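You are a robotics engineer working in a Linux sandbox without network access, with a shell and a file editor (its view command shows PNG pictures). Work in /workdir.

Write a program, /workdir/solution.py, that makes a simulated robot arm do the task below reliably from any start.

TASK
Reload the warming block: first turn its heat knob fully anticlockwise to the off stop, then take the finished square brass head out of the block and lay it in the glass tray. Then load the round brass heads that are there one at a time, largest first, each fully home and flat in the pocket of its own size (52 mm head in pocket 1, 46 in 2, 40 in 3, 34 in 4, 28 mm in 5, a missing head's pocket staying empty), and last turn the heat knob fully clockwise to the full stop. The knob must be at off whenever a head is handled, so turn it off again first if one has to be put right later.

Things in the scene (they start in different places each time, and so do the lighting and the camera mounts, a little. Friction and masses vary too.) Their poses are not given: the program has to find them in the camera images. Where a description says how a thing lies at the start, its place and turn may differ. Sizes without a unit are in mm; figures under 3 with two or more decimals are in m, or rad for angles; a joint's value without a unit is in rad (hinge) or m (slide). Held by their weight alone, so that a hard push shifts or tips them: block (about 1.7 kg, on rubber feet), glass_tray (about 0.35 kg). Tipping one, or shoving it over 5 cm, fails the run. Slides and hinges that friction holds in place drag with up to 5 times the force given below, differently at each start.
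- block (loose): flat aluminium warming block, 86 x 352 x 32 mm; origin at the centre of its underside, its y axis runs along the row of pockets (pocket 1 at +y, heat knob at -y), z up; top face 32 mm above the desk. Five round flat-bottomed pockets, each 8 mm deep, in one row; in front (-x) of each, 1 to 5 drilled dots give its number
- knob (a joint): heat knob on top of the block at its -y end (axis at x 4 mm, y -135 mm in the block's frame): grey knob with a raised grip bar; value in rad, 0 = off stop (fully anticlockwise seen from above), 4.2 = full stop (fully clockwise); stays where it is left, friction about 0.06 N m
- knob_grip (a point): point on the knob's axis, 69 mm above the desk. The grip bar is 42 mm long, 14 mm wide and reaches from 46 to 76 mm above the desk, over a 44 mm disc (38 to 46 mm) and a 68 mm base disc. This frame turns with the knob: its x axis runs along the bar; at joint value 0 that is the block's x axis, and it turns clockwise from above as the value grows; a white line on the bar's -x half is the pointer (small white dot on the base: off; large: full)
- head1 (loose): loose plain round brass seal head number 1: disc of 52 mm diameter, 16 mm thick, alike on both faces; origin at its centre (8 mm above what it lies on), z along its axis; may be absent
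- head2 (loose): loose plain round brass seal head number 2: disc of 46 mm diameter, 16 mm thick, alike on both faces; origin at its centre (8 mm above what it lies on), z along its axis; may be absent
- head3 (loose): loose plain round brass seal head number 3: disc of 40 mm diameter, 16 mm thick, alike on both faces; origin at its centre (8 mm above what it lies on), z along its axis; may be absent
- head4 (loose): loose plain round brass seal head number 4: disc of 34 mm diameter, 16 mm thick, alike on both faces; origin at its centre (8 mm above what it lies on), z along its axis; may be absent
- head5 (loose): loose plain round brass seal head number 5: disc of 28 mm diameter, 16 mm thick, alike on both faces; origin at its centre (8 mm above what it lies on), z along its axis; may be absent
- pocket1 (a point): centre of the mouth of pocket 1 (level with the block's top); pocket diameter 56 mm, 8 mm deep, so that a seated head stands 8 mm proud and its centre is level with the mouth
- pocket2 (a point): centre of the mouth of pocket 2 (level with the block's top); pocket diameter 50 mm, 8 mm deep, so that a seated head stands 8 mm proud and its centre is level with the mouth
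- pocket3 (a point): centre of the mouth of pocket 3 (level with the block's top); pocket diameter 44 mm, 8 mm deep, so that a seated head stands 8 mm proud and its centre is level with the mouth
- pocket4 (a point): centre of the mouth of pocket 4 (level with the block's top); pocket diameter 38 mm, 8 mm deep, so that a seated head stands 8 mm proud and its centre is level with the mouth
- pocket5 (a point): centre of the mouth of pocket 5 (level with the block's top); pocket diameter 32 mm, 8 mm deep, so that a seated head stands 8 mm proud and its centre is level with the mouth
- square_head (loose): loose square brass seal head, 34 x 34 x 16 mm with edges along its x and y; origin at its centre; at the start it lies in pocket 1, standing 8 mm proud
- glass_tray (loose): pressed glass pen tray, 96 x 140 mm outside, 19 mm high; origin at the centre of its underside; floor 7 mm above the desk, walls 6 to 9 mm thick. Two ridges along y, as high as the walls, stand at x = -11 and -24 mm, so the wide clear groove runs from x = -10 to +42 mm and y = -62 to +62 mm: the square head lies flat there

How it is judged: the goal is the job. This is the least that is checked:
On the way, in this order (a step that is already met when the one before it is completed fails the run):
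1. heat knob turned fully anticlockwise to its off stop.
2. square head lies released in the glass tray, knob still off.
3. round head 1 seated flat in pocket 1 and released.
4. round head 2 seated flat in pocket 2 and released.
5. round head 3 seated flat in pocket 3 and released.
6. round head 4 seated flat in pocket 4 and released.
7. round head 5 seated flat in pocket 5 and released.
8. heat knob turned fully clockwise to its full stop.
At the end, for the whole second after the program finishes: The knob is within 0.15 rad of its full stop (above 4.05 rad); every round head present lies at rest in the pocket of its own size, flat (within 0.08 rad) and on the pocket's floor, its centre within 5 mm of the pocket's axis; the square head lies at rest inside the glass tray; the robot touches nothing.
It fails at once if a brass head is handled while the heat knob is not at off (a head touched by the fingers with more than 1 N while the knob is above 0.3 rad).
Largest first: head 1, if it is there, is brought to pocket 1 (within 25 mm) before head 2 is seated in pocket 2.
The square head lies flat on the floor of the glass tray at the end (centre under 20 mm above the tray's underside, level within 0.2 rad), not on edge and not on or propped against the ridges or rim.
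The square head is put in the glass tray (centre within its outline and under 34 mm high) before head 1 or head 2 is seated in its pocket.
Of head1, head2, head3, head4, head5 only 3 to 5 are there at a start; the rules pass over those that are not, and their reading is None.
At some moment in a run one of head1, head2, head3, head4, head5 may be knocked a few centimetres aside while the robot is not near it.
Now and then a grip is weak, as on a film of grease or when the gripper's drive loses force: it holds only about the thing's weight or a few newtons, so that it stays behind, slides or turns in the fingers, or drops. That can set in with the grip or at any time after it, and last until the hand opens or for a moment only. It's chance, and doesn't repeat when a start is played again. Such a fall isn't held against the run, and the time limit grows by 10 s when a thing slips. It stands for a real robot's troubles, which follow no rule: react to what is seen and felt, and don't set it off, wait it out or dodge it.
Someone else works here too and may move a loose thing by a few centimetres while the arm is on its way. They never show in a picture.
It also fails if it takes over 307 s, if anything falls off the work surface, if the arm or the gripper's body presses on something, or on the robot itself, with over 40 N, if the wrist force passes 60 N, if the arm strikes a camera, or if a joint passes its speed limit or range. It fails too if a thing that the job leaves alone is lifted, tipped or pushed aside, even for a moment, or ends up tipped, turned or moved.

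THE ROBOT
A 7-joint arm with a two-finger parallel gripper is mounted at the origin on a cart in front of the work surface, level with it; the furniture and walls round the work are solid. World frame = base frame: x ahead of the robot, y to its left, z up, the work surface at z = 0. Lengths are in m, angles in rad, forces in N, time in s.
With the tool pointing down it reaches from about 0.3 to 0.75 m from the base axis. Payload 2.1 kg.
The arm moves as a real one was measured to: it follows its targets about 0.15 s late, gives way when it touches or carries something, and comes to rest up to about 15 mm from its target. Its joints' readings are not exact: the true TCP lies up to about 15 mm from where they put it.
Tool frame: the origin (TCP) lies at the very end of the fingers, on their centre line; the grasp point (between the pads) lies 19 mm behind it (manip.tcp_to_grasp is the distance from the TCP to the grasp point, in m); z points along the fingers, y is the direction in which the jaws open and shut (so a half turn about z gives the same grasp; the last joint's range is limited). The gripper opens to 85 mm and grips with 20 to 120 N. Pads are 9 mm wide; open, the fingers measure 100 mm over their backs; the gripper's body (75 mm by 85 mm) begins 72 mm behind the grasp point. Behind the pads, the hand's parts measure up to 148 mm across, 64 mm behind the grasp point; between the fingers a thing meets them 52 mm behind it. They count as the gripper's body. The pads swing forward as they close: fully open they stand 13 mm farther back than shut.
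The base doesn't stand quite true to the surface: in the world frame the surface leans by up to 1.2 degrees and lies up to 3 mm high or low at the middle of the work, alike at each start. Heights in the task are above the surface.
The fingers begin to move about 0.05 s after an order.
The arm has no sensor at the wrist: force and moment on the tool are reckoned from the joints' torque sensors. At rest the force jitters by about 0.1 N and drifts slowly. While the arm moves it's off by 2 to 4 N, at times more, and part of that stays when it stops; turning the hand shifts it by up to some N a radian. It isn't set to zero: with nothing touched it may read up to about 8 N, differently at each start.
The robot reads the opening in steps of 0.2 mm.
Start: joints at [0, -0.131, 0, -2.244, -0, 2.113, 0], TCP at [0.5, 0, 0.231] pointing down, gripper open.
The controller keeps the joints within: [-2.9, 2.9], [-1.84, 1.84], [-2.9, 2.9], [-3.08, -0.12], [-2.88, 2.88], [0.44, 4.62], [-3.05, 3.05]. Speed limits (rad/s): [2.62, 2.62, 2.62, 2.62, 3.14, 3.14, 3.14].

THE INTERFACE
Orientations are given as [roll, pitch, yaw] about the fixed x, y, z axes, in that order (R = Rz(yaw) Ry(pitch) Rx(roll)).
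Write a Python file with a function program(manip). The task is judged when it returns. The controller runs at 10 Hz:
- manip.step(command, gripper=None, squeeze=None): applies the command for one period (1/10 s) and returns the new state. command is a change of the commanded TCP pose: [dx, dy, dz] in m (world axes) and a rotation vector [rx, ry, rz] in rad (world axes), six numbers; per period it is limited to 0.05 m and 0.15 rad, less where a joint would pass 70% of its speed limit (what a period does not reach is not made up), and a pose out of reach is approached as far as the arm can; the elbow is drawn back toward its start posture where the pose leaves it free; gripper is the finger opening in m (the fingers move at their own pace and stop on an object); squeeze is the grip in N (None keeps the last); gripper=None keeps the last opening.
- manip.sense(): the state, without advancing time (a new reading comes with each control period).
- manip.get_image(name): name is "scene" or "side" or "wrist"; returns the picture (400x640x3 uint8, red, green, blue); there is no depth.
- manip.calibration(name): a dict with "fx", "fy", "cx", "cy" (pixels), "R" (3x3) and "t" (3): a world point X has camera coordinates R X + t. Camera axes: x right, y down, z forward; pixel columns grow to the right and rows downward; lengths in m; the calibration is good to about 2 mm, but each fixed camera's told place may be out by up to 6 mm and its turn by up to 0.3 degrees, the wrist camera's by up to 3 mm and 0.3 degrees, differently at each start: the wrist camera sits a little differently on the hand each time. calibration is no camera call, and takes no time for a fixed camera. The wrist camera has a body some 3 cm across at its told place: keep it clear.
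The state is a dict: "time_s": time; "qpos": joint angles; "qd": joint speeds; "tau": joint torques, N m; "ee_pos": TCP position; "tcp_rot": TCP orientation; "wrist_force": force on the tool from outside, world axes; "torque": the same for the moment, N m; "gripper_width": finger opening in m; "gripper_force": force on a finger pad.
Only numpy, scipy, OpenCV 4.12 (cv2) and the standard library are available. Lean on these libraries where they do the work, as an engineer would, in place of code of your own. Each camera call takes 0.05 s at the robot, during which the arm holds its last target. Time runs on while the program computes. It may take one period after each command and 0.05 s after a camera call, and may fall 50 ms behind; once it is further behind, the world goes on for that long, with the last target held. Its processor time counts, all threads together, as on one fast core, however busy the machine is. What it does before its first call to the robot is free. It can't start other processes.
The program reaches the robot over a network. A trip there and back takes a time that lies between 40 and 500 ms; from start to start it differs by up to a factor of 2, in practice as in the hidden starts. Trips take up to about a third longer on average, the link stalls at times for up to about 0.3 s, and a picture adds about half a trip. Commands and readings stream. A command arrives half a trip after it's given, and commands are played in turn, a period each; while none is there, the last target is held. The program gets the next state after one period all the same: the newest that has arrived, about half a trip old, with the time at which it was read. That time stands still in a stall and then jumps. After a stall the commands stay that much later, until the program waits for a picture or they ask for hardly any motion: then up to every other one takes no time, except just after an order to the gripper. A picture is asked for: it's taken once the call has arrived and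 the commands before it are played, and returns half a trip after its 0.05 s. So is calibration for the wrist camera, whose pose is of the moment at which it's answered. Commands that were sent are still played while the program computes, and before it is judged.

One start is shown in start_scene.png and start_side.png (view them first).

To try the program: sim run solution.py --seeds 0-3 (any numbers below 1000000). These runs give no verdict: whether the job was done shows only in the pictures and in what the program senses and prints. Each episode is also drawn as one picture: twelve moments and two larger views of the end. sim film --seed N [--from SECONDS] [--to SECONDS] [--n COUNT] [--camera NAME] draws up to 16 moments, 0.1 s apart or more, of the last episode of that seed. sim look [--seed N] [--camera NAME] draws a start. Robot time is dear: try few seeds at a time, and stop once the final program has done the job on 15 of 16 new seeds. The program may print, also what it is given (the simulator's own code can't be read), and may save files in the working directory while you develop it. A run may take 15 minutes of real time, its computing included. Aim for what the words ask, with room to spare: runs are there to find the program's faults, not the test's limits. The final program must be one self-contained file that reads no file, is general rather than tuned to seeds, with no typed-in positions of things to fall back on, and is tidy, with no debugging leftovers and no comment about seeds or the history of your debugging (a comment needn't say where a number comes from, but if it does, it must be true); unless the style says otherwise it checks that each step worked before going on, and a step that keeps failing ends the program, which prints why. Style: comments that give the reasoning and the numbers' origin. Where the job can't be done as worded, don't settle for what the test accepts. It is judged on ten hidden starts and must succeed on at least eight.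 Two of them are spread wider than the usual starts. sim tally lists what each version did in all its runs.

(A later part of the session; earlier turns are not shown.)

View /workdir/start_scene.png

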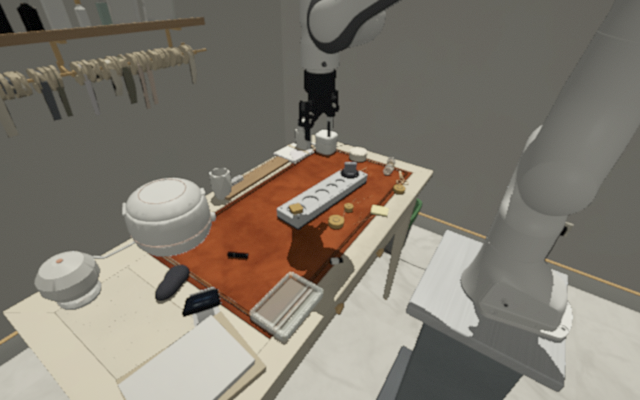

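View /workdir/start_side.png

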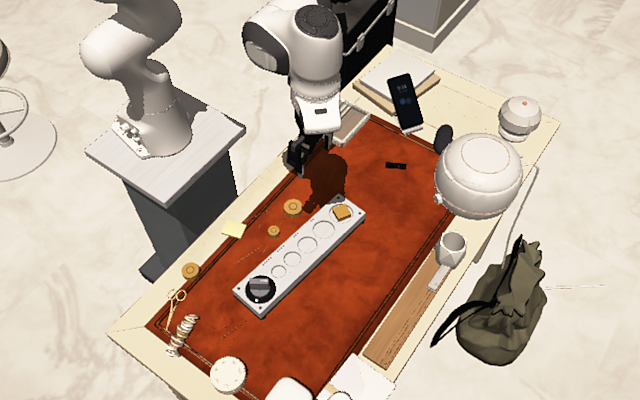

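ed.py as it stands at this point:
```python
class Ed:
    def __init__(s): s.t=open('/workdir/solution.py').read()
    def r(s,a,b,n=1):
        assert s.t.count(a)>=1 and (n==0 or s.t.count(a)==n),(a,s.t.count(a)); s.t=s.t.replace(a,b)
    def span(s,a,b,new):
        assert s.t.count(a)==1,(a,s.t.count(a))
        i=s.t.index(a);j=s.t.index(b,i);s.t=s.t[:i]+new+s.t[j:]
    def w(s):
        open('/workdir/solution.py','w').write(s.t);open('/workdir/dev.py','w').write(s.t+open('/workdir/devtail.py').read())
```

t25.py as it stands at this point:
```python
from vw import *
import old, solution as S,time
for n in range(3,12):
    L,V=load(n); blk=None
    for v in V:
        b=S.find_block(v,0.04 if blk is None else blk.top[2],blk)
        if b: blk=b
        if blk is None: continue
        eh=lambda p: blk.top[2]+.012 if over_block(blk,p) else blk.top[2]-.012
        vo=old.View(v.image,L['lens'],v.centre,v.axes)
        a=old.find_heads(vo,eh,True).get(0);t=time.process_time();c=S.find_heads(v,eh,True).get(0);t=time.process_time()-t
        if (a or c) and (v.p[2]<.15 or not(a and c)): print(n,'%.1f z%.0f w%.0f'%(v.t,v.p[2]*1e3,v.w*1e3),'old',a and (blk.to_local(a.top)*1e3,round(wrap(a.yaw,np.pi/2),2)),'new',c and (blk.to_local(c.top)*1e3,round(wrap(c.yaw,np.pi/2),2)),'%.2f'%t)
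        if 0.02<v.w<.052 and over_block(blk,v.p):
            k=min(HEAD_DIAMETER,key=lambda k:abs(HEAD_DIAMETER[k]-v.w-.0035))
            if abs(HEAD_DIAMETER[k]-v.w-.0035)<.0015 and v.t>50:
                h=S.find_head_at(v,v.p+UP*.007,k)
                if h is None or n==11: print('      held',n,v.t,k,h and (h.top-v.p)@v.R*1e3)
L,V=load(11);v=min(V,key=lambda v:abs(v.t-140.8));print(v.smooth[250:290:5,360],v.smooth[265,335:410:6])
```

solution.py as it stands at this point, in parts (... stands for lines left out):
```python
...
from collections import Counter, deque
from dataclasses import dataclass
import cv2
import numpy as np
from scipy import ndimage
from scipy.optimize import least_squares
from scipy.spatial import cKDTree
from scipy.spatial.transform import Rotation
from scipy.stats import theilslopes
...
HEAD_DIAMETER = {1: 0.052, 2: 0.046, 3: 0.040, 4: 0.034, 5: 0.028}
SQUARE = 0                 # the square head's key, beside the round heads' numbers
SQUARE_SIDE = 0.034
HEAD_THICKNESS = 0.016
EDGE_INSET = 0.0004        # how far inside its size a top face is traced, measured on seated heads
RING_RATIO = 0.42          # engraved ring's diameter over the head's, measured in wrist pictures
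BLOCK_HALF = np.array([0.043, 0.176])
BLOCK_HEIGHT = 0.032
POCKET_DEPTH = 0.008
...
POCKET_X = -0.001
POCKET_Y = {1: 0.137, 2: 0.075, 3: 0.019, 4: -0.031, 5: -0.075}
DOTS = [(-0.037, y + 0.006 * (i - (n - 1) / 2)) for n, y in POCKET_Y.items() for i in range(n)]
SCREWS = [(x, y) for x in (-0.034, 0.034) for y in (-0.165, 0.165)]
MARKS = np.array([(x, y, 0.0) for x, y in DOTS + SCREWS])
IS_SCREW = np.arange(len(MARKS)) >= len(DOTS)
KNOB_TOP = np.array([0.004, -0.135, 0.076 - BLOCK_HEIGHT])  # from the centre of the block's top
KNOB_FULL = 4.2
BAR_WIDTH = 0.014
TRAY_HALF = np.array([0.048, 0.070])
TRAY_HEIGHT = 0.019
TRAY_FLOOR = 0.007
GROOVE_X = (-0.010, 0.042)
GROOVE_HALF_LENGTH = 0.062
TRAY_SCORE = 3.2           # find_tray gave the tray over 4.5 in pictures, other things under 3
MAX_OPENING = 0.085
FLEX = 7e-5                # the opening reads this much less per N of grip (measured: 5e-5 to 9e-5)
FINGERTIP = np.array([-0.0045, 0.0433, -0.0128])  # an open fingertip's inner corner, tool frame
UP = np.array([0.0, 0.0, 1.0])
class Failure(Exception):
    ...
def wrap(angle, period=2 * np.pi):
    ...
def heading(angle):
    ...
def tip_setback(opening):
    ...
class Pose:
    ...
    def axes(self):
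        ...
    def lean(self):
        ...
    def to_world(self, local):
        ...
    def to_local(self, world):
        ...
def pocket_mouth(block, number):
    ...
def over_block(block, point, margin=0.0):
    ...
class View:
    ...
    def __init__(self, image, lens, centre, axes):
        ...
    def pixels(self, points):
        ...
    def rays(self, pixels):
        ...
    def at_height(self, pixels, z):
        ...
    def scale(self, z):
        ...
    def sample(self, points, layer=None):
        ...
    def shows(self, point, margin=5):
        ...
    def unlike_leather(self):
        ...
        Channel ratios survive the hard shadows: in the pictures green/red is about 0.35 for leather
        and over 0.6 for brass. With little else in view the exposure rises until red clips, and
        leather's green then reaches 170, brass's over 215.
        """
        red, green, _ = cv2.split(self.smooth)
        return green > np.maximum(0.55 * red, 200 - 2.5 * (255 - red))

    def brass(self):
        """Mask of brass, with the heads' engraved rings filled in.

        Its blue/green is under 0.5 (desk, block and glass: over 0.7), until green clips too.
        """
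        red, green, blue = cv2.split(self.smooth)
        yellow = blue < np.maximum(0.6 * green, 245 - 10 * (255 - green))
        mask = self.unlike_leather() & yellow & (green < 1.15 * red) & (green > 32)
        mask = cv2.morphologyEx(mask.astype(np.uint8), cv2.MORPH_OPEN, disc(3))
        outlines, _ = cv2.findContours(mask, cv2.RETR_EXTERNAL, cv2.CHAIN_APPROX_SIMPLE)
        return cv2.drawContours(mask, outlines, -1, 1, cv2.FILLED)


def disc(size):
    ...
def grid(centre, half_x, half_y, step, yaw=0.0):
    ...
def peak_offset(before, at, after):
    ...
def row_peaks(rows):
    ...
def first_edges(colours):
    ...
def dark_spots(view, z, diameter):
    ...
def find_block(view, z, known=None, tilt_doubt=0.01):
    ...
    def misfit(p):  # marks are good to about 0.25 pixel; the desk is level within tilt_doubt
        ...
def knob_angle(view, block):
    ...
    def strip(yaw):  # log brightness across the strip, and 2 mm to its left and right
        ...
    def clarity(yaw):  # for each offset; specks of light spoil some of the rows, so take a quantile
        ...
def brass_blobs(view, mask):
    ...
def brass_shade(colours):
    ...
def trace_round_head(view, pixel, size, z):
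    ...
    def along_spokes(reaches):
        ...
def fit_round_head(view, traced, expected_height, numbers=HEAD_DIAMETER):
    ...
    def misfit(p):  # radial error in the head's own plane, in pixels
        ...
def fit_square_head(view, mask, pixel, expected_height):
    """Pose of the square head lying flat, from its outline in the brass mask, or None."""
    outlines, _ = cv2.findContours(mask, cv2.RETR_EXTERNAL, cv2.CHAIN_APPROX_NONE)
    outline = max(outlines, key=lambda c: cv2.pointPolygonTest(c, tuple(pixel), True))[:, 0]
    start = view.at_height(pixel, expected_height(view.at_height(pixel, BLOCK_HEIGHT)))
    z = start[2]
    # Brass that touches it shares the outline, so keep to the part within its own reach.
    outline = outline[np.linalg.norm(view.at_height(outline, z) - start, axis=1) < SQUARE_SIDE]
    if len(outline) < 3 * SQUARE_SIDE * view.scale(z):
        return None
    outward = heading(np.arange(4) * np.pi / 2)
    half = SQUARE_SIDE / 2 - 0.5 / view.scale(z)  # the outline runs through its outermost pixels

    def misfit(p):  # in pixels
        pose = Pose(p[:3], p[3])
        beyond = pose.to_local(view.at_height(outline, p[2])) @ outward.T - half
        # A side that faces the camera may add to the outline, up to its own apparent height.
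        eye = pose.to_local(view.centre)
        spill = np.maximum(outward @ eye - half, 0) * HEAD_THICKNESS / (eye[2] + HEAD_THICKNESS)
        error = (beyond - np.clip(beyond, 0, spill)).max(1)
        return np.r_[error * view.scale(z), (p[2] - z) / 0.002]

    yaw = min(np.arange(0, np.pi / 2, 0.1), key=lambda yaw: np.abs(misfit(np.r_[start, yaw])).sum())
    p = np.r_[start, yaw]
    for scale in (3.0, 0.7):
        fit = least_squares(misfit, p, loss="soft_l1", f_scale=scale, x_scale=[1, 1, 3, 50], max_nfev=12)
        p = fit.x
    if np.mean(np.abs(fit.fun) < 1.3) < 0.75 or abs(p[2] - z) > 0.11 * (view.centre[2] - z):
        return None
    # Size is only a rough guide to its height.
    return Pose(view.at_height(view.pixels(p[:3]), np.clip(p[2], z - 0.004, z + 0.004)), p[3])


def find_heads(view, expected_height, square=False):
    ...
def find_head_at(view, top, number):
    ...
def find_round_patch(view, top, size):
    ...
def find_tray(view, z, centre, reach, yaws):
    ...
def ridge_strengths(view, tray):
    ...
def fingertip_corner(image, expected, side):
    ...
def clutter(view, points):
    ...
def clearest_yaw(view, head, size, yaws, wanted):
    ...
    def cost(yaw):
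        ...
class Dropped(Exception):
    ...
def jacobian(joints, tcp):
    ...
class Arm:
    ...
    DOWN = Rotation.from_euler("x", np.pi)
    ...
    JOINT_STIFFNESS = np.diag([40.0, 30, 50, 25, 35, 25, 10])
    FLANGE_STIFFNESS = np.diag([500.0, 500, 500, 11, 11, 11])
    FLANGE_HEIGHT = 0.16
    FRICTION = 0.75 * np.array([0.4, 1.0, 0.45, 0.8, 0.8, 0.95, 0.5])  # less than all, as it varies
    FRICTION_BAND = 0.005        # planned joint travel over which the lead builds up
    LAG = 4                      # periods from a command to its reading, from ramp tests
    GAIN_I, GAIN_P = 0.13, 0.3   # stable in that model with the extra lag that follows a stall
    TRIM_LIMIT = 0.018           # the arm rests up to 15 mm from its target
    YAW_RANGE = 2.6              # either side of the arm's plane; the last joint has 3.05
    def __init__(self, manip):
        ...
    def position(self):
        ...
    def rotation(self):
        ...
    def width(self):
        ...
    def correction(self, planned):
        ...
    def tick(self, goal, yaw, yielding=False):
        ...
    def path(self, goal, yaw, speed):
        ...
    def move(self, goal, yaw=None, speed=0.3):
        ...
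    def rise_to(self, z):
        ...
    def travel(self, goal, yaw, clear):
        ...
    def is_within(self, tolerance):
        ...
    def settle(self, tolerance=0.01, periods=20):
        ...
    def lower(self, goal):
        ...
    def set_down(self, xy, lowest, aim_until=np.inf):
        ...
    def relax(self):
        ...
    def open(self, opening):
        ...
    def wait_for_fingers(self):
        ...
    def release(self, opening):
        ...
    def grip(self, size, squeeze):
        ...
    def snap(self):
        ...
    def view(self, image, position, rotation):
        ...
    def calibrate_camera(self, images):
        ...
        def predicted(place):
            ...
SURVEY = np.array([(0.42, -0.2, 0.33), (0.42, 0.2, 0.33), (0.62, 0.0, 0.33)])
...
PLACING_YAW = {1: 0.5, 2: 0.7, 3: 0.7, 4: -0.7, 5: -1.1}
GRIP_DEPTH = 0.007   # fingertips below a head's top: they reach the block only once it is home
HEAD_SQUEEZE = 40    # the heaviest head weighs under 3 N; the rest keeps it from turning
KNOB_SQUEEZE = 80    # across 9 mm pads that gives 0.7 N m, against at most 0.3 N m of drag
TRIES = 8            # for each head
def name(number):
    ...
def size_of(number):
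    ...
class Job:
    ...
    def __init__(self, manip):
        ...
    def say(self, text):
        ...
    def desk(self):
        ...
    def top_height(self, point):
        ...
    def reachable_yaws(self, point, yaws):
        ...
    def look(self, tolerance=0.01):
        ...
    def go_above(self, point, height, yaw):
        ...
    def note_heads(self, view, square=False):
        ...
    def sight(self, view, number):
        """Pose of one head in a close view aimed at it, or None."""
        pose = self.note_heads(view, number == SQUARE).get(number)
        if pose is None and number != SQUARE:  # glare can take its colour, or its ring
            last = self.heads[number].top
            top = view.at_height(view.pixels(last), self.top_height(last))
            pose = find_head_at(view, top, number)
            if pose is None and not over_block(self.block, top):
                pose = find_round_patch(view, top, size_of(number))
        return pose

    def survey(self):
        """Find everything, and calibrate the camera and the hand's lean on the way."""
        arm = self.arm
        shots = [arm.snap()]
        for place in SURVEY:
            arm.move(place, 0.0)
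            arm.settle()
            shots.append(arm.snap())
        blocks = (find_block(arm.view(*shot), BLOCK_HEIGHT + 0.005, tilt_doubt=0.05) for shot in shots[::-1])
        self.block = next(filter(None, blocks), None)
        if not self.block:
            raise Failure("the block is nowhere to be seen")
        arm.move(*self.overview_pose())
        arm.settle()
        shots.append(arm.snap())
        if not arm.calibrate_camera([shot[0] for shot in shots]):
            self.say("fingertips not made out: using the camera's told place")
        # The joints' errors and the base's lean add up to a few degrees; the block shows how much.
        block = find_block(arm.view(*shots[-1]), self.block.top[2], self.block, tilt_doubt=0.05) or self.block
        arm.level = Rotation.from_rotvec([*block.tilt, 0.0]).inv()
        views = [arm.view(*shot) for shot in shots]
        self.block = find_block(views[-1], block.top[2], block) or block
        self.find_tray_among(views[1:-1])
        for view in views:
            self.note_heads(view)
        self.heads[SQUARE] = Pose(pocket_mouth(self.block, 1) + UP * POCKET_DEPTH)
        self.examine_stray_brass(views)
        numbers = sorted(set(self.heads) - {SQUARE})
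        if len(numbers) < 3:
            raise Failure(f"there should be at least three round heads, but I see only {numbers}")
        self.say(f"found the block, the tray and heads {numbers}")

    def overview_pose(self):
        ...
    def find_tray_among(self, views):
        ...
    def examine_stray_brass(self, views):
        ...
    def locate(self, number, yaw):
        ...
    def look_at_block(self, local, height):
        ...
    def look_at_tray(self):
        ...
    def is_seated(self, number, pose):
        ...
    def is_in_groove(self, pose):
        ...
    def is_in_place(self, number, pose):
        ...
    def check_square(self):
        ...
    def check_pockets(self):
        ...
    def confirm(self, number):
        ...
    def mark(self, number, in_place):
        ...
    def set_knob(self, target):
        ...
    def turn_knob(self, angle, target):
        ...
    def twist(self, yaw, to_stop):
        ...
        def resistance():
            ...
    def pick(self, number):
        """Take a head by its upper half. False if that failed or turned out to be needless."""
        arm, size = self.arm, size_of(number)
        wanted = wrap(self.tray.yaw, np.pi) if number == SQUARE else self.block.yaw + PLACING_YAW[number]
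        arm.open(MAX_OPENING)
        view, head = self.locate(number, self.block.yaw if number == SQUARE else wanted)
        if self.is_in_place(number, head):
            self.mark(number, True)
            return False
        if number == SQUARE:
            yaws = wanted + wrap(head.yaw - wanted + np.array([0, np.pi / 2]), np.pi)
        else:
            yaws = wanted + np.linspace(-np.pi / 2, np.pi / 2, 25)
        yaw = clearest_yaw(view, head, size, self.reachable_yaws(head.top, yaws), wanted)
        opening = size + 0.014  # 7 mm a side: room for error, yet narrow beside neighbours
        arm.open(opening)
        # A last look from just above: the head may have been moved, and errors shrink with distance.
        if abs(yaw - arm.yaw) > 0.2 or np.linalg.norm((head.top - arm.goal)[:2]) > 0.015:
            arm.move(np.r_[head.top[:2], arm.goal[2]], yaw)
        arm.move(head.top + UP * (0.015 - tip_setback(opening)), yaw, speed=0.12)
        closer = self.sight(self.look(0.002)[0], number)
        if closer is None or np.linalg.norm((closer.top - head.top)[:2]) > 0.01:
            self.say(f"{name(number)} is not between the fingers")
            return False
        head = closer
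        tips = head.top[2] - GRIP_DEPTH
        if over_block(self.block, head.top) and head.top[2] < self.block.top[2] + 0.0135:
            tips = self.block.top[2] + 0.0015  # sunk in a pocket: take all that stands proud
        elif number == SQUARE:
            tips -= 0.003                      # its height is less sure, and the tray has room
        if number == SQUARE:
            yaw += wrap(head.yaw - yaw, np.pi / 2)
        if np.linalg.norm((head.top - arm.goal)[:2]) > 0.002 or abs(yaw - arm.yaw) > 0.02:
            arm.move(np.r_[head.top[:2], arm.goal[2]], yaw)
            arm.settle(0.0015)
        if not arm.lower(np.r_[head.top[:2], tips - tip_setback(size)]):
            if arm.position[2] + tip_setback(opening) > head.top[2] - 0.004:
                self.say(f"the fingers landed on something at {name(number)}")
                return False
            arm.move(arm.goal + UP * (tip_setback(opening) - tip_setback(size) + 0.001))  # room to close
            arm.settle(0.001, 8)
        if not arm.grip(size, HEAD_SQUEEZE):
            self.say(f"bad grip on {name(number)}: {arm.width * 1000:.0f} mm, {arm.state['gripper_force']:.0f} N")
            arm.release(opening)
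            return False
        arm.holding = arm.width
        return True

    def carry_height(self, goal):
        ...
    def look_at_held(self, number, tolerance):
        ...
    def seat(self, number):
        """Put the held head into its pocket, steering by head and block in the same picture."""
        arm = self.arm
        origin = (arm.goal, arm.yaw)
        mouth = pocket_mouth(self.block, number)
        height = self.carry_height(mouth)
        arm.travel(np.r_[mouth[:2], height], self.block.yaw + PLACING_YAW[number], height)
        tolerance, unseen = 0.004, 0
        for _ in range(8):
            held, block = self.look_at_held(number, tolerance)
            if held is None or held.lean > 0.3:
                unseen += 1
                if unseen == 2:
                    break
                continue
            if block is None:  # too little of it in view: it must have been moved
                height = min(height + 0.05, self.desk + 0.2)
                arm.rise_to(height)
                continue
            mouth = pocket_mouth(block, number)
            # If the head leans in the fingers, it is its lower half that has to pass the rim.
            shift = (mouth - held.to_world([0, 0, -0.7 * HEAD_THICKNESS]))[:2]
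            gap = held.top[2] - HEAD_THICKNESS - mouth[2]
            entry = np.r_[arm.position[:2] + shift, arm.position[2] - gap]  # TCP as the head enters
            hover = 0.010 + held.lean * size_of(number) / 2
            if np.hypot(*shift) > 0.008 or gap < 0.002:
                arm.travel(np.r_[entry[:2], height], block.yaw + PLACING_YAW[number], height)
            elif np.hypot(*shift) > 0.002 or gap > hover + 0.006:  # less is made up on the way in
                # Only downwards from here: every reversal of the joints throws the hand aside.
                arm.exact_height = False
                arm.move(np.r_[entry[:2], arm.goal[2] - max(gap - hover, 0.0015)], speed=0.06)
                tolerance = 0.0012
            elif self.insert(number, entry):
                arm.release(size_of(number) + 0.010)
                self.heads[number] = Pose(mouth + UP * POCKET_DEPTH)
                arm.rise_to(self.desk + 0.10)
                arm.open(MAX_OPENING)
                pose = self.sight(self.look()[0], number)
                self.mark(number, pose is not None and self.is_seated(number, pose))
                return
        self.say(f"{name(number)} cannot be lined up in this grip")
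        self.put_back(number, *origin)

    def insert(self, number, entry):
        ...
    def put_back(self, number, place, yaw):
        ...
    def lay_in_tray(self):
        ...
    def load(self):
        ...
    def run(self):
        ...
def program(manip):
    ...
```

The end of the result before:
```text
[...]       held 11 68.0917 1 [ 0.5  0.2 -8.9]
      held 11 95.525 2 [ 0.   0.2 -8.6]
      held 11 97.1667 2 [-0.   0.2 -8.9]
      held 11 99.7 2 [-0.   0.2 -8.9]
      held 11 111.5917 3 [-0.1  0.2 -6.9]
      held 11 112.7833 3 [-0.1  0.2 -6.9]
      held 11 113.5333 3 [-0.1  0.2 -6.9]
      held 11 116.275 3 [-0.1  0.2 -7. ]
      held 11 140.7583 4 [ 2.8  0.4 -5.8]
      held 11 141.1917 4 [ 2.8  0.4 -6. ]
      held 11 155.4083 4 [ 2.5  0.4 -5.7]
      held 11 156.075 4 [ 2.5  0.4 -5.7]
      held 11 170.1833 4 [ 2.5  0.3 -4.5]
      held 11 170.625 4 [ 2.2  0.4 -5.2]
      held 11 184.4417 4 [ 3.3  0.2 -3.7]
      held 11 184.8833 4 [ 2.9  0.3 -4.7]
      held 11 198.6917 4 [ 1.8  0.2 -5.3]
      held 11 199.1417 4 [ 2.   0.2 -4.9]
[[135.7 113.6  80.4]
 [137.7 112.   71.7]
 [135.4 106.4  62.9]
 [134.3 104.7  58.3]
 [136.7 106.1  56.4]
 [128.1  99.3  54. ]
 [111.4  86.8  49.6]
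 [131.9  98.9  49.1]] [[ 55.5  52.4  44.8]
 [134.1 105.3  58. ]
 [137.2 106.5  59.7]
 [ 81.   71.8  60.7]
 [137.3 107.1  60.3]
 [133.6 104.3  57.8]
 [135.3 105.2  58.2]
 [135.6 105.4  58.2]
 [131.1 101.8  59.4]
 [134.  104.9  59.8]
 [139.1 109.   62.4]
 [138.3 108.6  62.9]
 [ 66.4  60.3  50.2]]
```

```bash
cd /workdir && cat > e34.py <<'E'
from ed import Ed
e=Ed()
e.r("if len(outline) < 3 * SQUARE_SIDE","if len(outline) < 2 * SQUARE_SIDE")
e.r("def brass(self):","def brass(self, blue_limit=0.6):")
e.r("np.maximum(0.6 * green, 245","np.maximum(blue_limit * green, 245")
e.span('''        if pose is None and number != SQUARE:  # glare''','    def survey','''        if pose:
            return pose
        # Glare can take a head's colour or its ring, so try harder where it ought to be.
        last = self.heads[number].top
        top = view.at_height(view.pixels(last), self.top_height(last))
        if number == SQUARE:  # under haze, brass in shadow has a blue/green of up to 0.71
            return fit_square_head(view, view.brass(0.75), view.pixels(top), self.top_height)
        pose = find_head_at(view, top, number)
        if pose is None and not over_block(self.block, top):
            pose = find_round_patch(view, top, size_of(number))
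        return pose

''')
e.r('''    outline = max(outlines, key''','''    if not outlines:
        return None
    outline = max(outlines, key''')
e.r('''        arm.move(head.top + UP * (0.015 - tip_setback(opening)), yaw, speed=0.12)
''','''        # Repeated tries take it from different heights, as the same light would fail again.
        clearance = 0.015 * (1 + (self.tries[number] - 1) % 3)
        arm.move(head.top + UP * (clearance - tip_setback(opening)), yaw, speed=0.12)
''')
e.r('''                if unseen == 2:
                    break
                continue
''','''                if unseen == 3:
                    break
                arm.move(arm.goal + UP * 0.005, arm.yaw + 0.25)  # shadows and glare then fall elsewhere
                continue
''')
e.r("        for _ in range(8):\n            held","        for _ in range(10):\n            held")
e.w()
E
python3 e34.py; python3 t25.py | sed 's/np.float64//g;s/array//g' | grep None; cat dev.py inj.py > devi.py; sim run devi.py --seeds 108-111 | grep -v 'held t\|set_down'
```

```text
3 11.5 z331 w85 old None new (([ -2.2, 138.1,   8.7]), (-0.22)) 0.08
4 31.2 z61 w48 old None new (([ -0.3, 137.5,   6.7]), (-0.02)) 0.04
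5 10.5 z331 w85 old None new (([-179.8,  237.7,  -10.8]), (-0.71)) 0.05
5 70.2 z112 w85 old None new (([-175. ,  241.3,  -14.2]), (0.53)) 0.02
6 113.0 z111 w85 old (([-161.6,  381.1,  -15.5]), (0.12)) new None 0.04
7 92.2 z32 w54 old None new (([-126.8,  370.6,  -17.4]), (0.13)) 0.04
7 105.3 z111 w85 old None new (([ -8.2, 131.8,  12.3]), (-0.42)) 0.07
7 135.5 z45 w24 old None new (([-199.8,  -69.9,  -11.2]), (0.24)) 0.07
7 141.7 z126 w85 old None new (([-3.6, 68.9, 12.3]), (0.27)) 0.06
8 11.2 z330 w85 old (([ -1.3, 139.5,   7.4]), (-0.21)) new None 0.05
8 38.0 z63 w48 old None new (([  0.3, 136. ,   6.3]), (-0.18)) 0.03
8 51.8 z34 w48 old None new (([-150.9,  357.8,  -20.7]), (0.17)) 0.02
8 63.9 z36 w48 old None new (([-152.6,  358. ,  -20.7]), (0.18)) 0.02
8 70.1 z33 w48 old None new (([-152.5,  358.2,  -20.7]), (0.18)) 0.02
9 51.3 z106 w85 old None new (([-59.2, 378.2, -16.1]), (0.18)) 0.03
10 11.1 z330 w85 old (([-257.1, -444.5,  -16.9]), (0.63)) new None 0.07
10 150.9 z128 w85 old None new (([-2.7, 69.4, 11.9]), (0.25)) 0.06
10 171.0 z129 w85 old None new (([-1.6, 68.9, 12.3]), (0.27)) 0.06
seed 108: ran (152.75 s, 1.34 s of it while the program computed)
  peaks (forces smoothed over 0.04 s; joint_speed as a share of its limit): {'wrist_N': 7.72, 'joint_speed': 0.4}; upsets: ['glass_tray was moved 27 mm at 39.5 s', 'head2 knocked at 52.3 s']
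  printed:
    cam True [-3.  -1.1 -2.7]
     11.6 s  found the block, the tray and heads [1, 2, 3, 5]
     13.8 s  the knob is at 2.87 rad
          grip t=21.4 size 14 w 10.1 f 80 [ 1.8 -1.7  0.4]
     28.6 s  the knob is at -0.00 rad
          groove [ 153.1 -255.    18.4] 0.4
          grip t=37.9 size 34 w 31.0 f 40 [0.4 0.3 1.9]
    plan {3: 0.03486888440087938, 2: 0.07056663190546827, 0: 0.06139224800370522}
       INJECT drop 0 t=40.2
     40.8 s  the square head slipped out of the fingers
          groove [ 52.2  23.4 -10.1] 0.03
     44.4 s  the square head is not between the fingers
     46.4 s  the square head is not where it was: searching
     50.6 s  the square head is not where it was: searching
     54.8 s  the square head is not where it was: searching
          groove [52.7 24.8 -8. ] 0.04
     62.1 s  the square head is not between the fingers
     64.2 s  the square head is not where it was: searching
     68.6 s  the square head is not where it was: searching
     72.9 s  the square head is not where it was: searching
          groove [52.7 24.7 -8.5] 0.04
     80.7 s  the square head is not between the fingers
          groove [52.  23.9 -9.3] 0.03
          grip t=90.9 size 34 w 37.7 f 41 [0.1 0.2 1.4]
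     90.9 s  bad grip on the square head: 38 mm, 41 N
     94.7 s  the square head is not where it was: searching
     99.3 s  the square head is not where it was: searching
    103.6 s  the square head is not where it was: searching
          groove [ 56.3  24.5 -10.1] 0.01
    111.2 s  the square head is not between the fingers
    113.2 s  the square head is not where it was: searching
    118.0 s  the square head is not where it was: searching
    122.5 s  the square head is not where it was: searching
          groove [56.1 24.5 -9.2] 0.02
    130.1 s  the square head is not between the fingers
    132.2 s  the square head is not where it was: searching
    136.5 s  the square head is not where it was: searching
    140.8 s  the square head is not where it was: searching
          groove [ 56.3  24.5 -10.1] 0.01
          grip t=150.8 size 34 w 37.7 f 41 [0.7 1.2 1.3]
    150.8 s  bad grip on the square head: 38 mm, 41 N
    151.3 s  stopped: the square head is still not in its place after 8 tries
    level [23.7 30.4 -0. ]
    d/r013.pkl.995
seed 109: ran (180.44 s, 1.77 s of it while the program computed)
  peaks (forces smoothed over 0.04 s; joint_speed as a share of its limit): {'wrist_N': 20.44, 'joint_speed': 0.41}
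  printed:
    cam True [0.1 2.1 0. ]
     10.1 s  found the block, the tray and heads [2, 3, 4, 5]
     12.9 s  the knob is at 2.62 rad
          grip t=18.7 size 14 w 10.1 f 80 [ 1.7 -0.1 -0.3]
     25.3 s  the knob is at -0.01 rad
          groove [ 130.  -187.3   18. ] 0.14
          grip t=33.2 size 34 w 31.0 f 40 [-0.   0.6  1.6]
    plan {2: 0.04186851111111399, 4: 0.0889935911460845, 0: 0.05290277934387569}
       INJECT drop 0 t=35.2
     35.8 s  the square head slipped out of the fingers
     36.9 s  the square head is not where it was: searching
          groove [178.9   3.7  -8.3] -0.42
          grip t=48.2 size 34 w 31.5 f 42 [0.4 1.6 1.7]
          groove [ 17.8 -11.9   1.6] -0.0
     58.5 s  the square head is in its place
          grip t=63.6 size 46 w 42.5 f 41 [1.1 1.6 2.6]
       INJECT drop 2 t=65.3
     65.9 s  head 2 slipped out of the fingers
          seated? 2 [-4.4  6.   6.7] [244.1 279. ]
          grip t=72.0 size 46 w 15.7 f 33 [-4.2 -1.1 11.7]
     72.0 s  bad grip on head 2: 16 mm, 33 N
          seated? 2 [-1.   2.1  5.7] [185.6 218.9]
          grip t=80.1 size 46 w 43.2 f 40 [ 0.6 -0.   1.3]
     86.2 s  head 2 leans on the rim
     87.9 s  head 2 leans on the rim
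          seated? 2 [ 2.8 -0.6  0.3] [-19.6  16. ]
     92.1 s  head 2 is in its place
          grip t=97.4 size 40 w 36.4 f 40 [1.8 0.4 2. ]
          seated? 3 [0.9 0.6 0.4] [-13.1  25.9]
    107.1 s  head 3 is in its place
          grip t=113.6 size 34 w 30.4 f 41 [ 0.4 -1.9  1.8]
       INJECT drop 4 t=115.7
    116.3 s  head 4 slipped out of the fingers
          grip t=122.4 size 34 w 29.9 f 40 [1.4 0.2 2.6]
          seated? 4 [ 1.9 -0.6  1.1] [20.8 31.1]
    132.8 s  head 4 is in its place
          grip t=139.5 size 28 w 24.2 f 39 [ 0.5 -0.4  1.8]
          seated? 5 [-0.2 -0.4 -0.4] [11.5 13.1]
    148.4 s  head 5 is in its place
    152.8 s  the knob is at -0.00 rad
          grip t=156.2 size 14 w 9.9 f 80 [ 0.8 -0.4  1.9]
          grip t=165.3 size 14 w 10.1 f 80 [-1.1 -1.7  0.8]
    172.5 s  the knob is at 4.20 rad
          groove [ 16.5 -11.6  -0. ] -0.01
    176.1 s  the square head is in its place
    179.0 s  finished
    level [17.9 32.9 -0. ]
    d/r015.pkl.729
seed 110: ran (124.39 s, 1.26 s of it while the program computed)
  peaks (forces smoothed over 0.04 s; joint_speed as a share of its limit): {'wrist_N': 7.23, 'joint_speed': 0.39}; upsets: ['head4 knocked at 47.6 s']
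  printed:
    cam True [-2.5 -0.7  0.7]
     11.0 s  found the block, the tray and heads [1, 3, 4, 5]
     13.3 s  the knob is at 2.11 rad
          grip t=19.9 size 14 w 10.1 f 80 [ 1.1 -2.1  0.4]
     26.2 s  the knob is at -0.01 rad
          groove [ 282.5 -125.5   17.2] 0.32
          grip t=33.4 size 34 w 30.8 f 40 [-0.3  0.8  1.4]
    plan {3: 0.04063645145019071, 4: 0.0769370959617823, 0: 0.08431549405920916}
       INJECT drop 0 t=35.6
     36.2 s  the square head slipped out of the fingers
          groove [ 14.2 -18.4  -2.7] -0.24
     37.5 s  the square head is in its place
          grip t=45.8 size 52 w 48.4 f 42 [-0.4 -0.4  1.1]
          seated? 1 [-0.6 -0.4 -0.2] [18.6  7.6]
     55.2 s  head 1 is in its place
          grip t=60.3 size 40 w 36.6 f 41 [1.7 0.4 1.7]
       INJECT drop 3 t=61.9
     62.4 s  head 3 slipped out of the fingers
     63.6 s  head 3 is not where it was: searching
     78.6 s  head 3 is not where it was: searching
     94.4 s  head 3 is not where it was: searching
    110.4 s  head 3 is not where it was: searching
    122.9 s  stopped: head 3 cannot be found lying flat
    level [22.9 33.2 -0. ]
    d/r012.pkl.87
seed 111: ran (165.41 s, 1.17 s of it while the program computed)
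  peaks (forces smoothed over 0.04 s; joint_speed as a share of its limit): {'wrist_N': 9.48, 'joint_speed': 0.39}; upsets: ['head1 knocked at 12.4 s']
  printed:
    cam True [-1.6 -0.2 -0.7]
     14.8 s  found the block, the tray and heads [1, 2, 3]
     17.5 s  the knob is at 1.75 rad
          grip t=23.3 size 14 w 10.1 f 80 [ 1.3 -1.4 -0.5]
     29.1 s  the knob is at -0.00 rad
          groove [  76.9 -281.3   16.8] 0.58
          grip t=35.0 size 34 w 31.0 f 40 [ 0.4 -0.   1. ]
    plan {2: 0.02567100855771543, 1: 0.11729059182567321, 0: 0.09448602706162328}
       INJECT drop 0 t=37.0
     37.5 s  the square head slipped out of the fingers
          groove [119.7  24.   -5.2] 0.44
          grip t=46.0 size 34 w 31.2 f 42 [-0.6  0.1  1.3]
          groove [ 20.5 -12.5   0.6] 0.04
     56.6 s  the square head is in its place
          grip t=66.4 size 52 w 48.1 f 42 [0.6 0.3 2.1]
       INJECT drop 1 t=67.8
     68.4 s  head 1 slipped out of the fingers
          grip t=75.0 size 52 w 48.2 f 42 [ 0.6 -0.1  2. ]
          seated? 1 [-0.6 -0.4  0.3] [ 0.2 14.5]
     83.1 s  head 1 is in its place
          grip t=88.5 size 46 w 42.2 f 41 [1.7 0.2 1.3]
       INJECT drop 2 t=90.4
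     90.9 s  head 2 slipped out of the fingers
          seated? 2 [0.6 0.4 4.6] [195.8  69.6]
          grip t=100.5 size 46 w 42.8 f 42 [ 0.7 -1.   1.4]
    108.4 s  head 2 leans on the rim
    111.2 s  head 2 leans on the rim
          seated? 2 [ 0.5 -1.2  0.9] [-7.9 18.3]
    115.2 s  head 2 is in its place
          grip t=120.9 size 40 w 35.8 f 40 [1.3 0.2 2.4]
          seated? 3 [ 0.5 -1.1  1.5] [-23.7  -1.2]
    131.4 s  head 3 is in its place
    135.0 s  the knob is at -0.01 rad
          grip t=139.3 size 14 w 9.9 f 80 [ 0.7 -0.3  1.4]
          grip t=149.4 size 14 w 10.1 f 81 [1.5 0.2 0.8]
    156.7 s  the knob is at 4.20 rad
          groove [ 20.3 -12.8   0. ] 0.04
    160.8 s  the square head is in its place
    164.0 s  finished
    level [27.7 25.2 -0. ]
    d/r014.pkl.697
seed 108 drawn, picture: /workdir/pics/film_21_108.png
seed 109 drawn, picture: /workdir/pics/film_21_109.png
seed 110 drawn, picture: /workdir/pics/film_21_110.png
seed 111 drawn, picture: /workdir/pics/film_21_111.png
4 run
```

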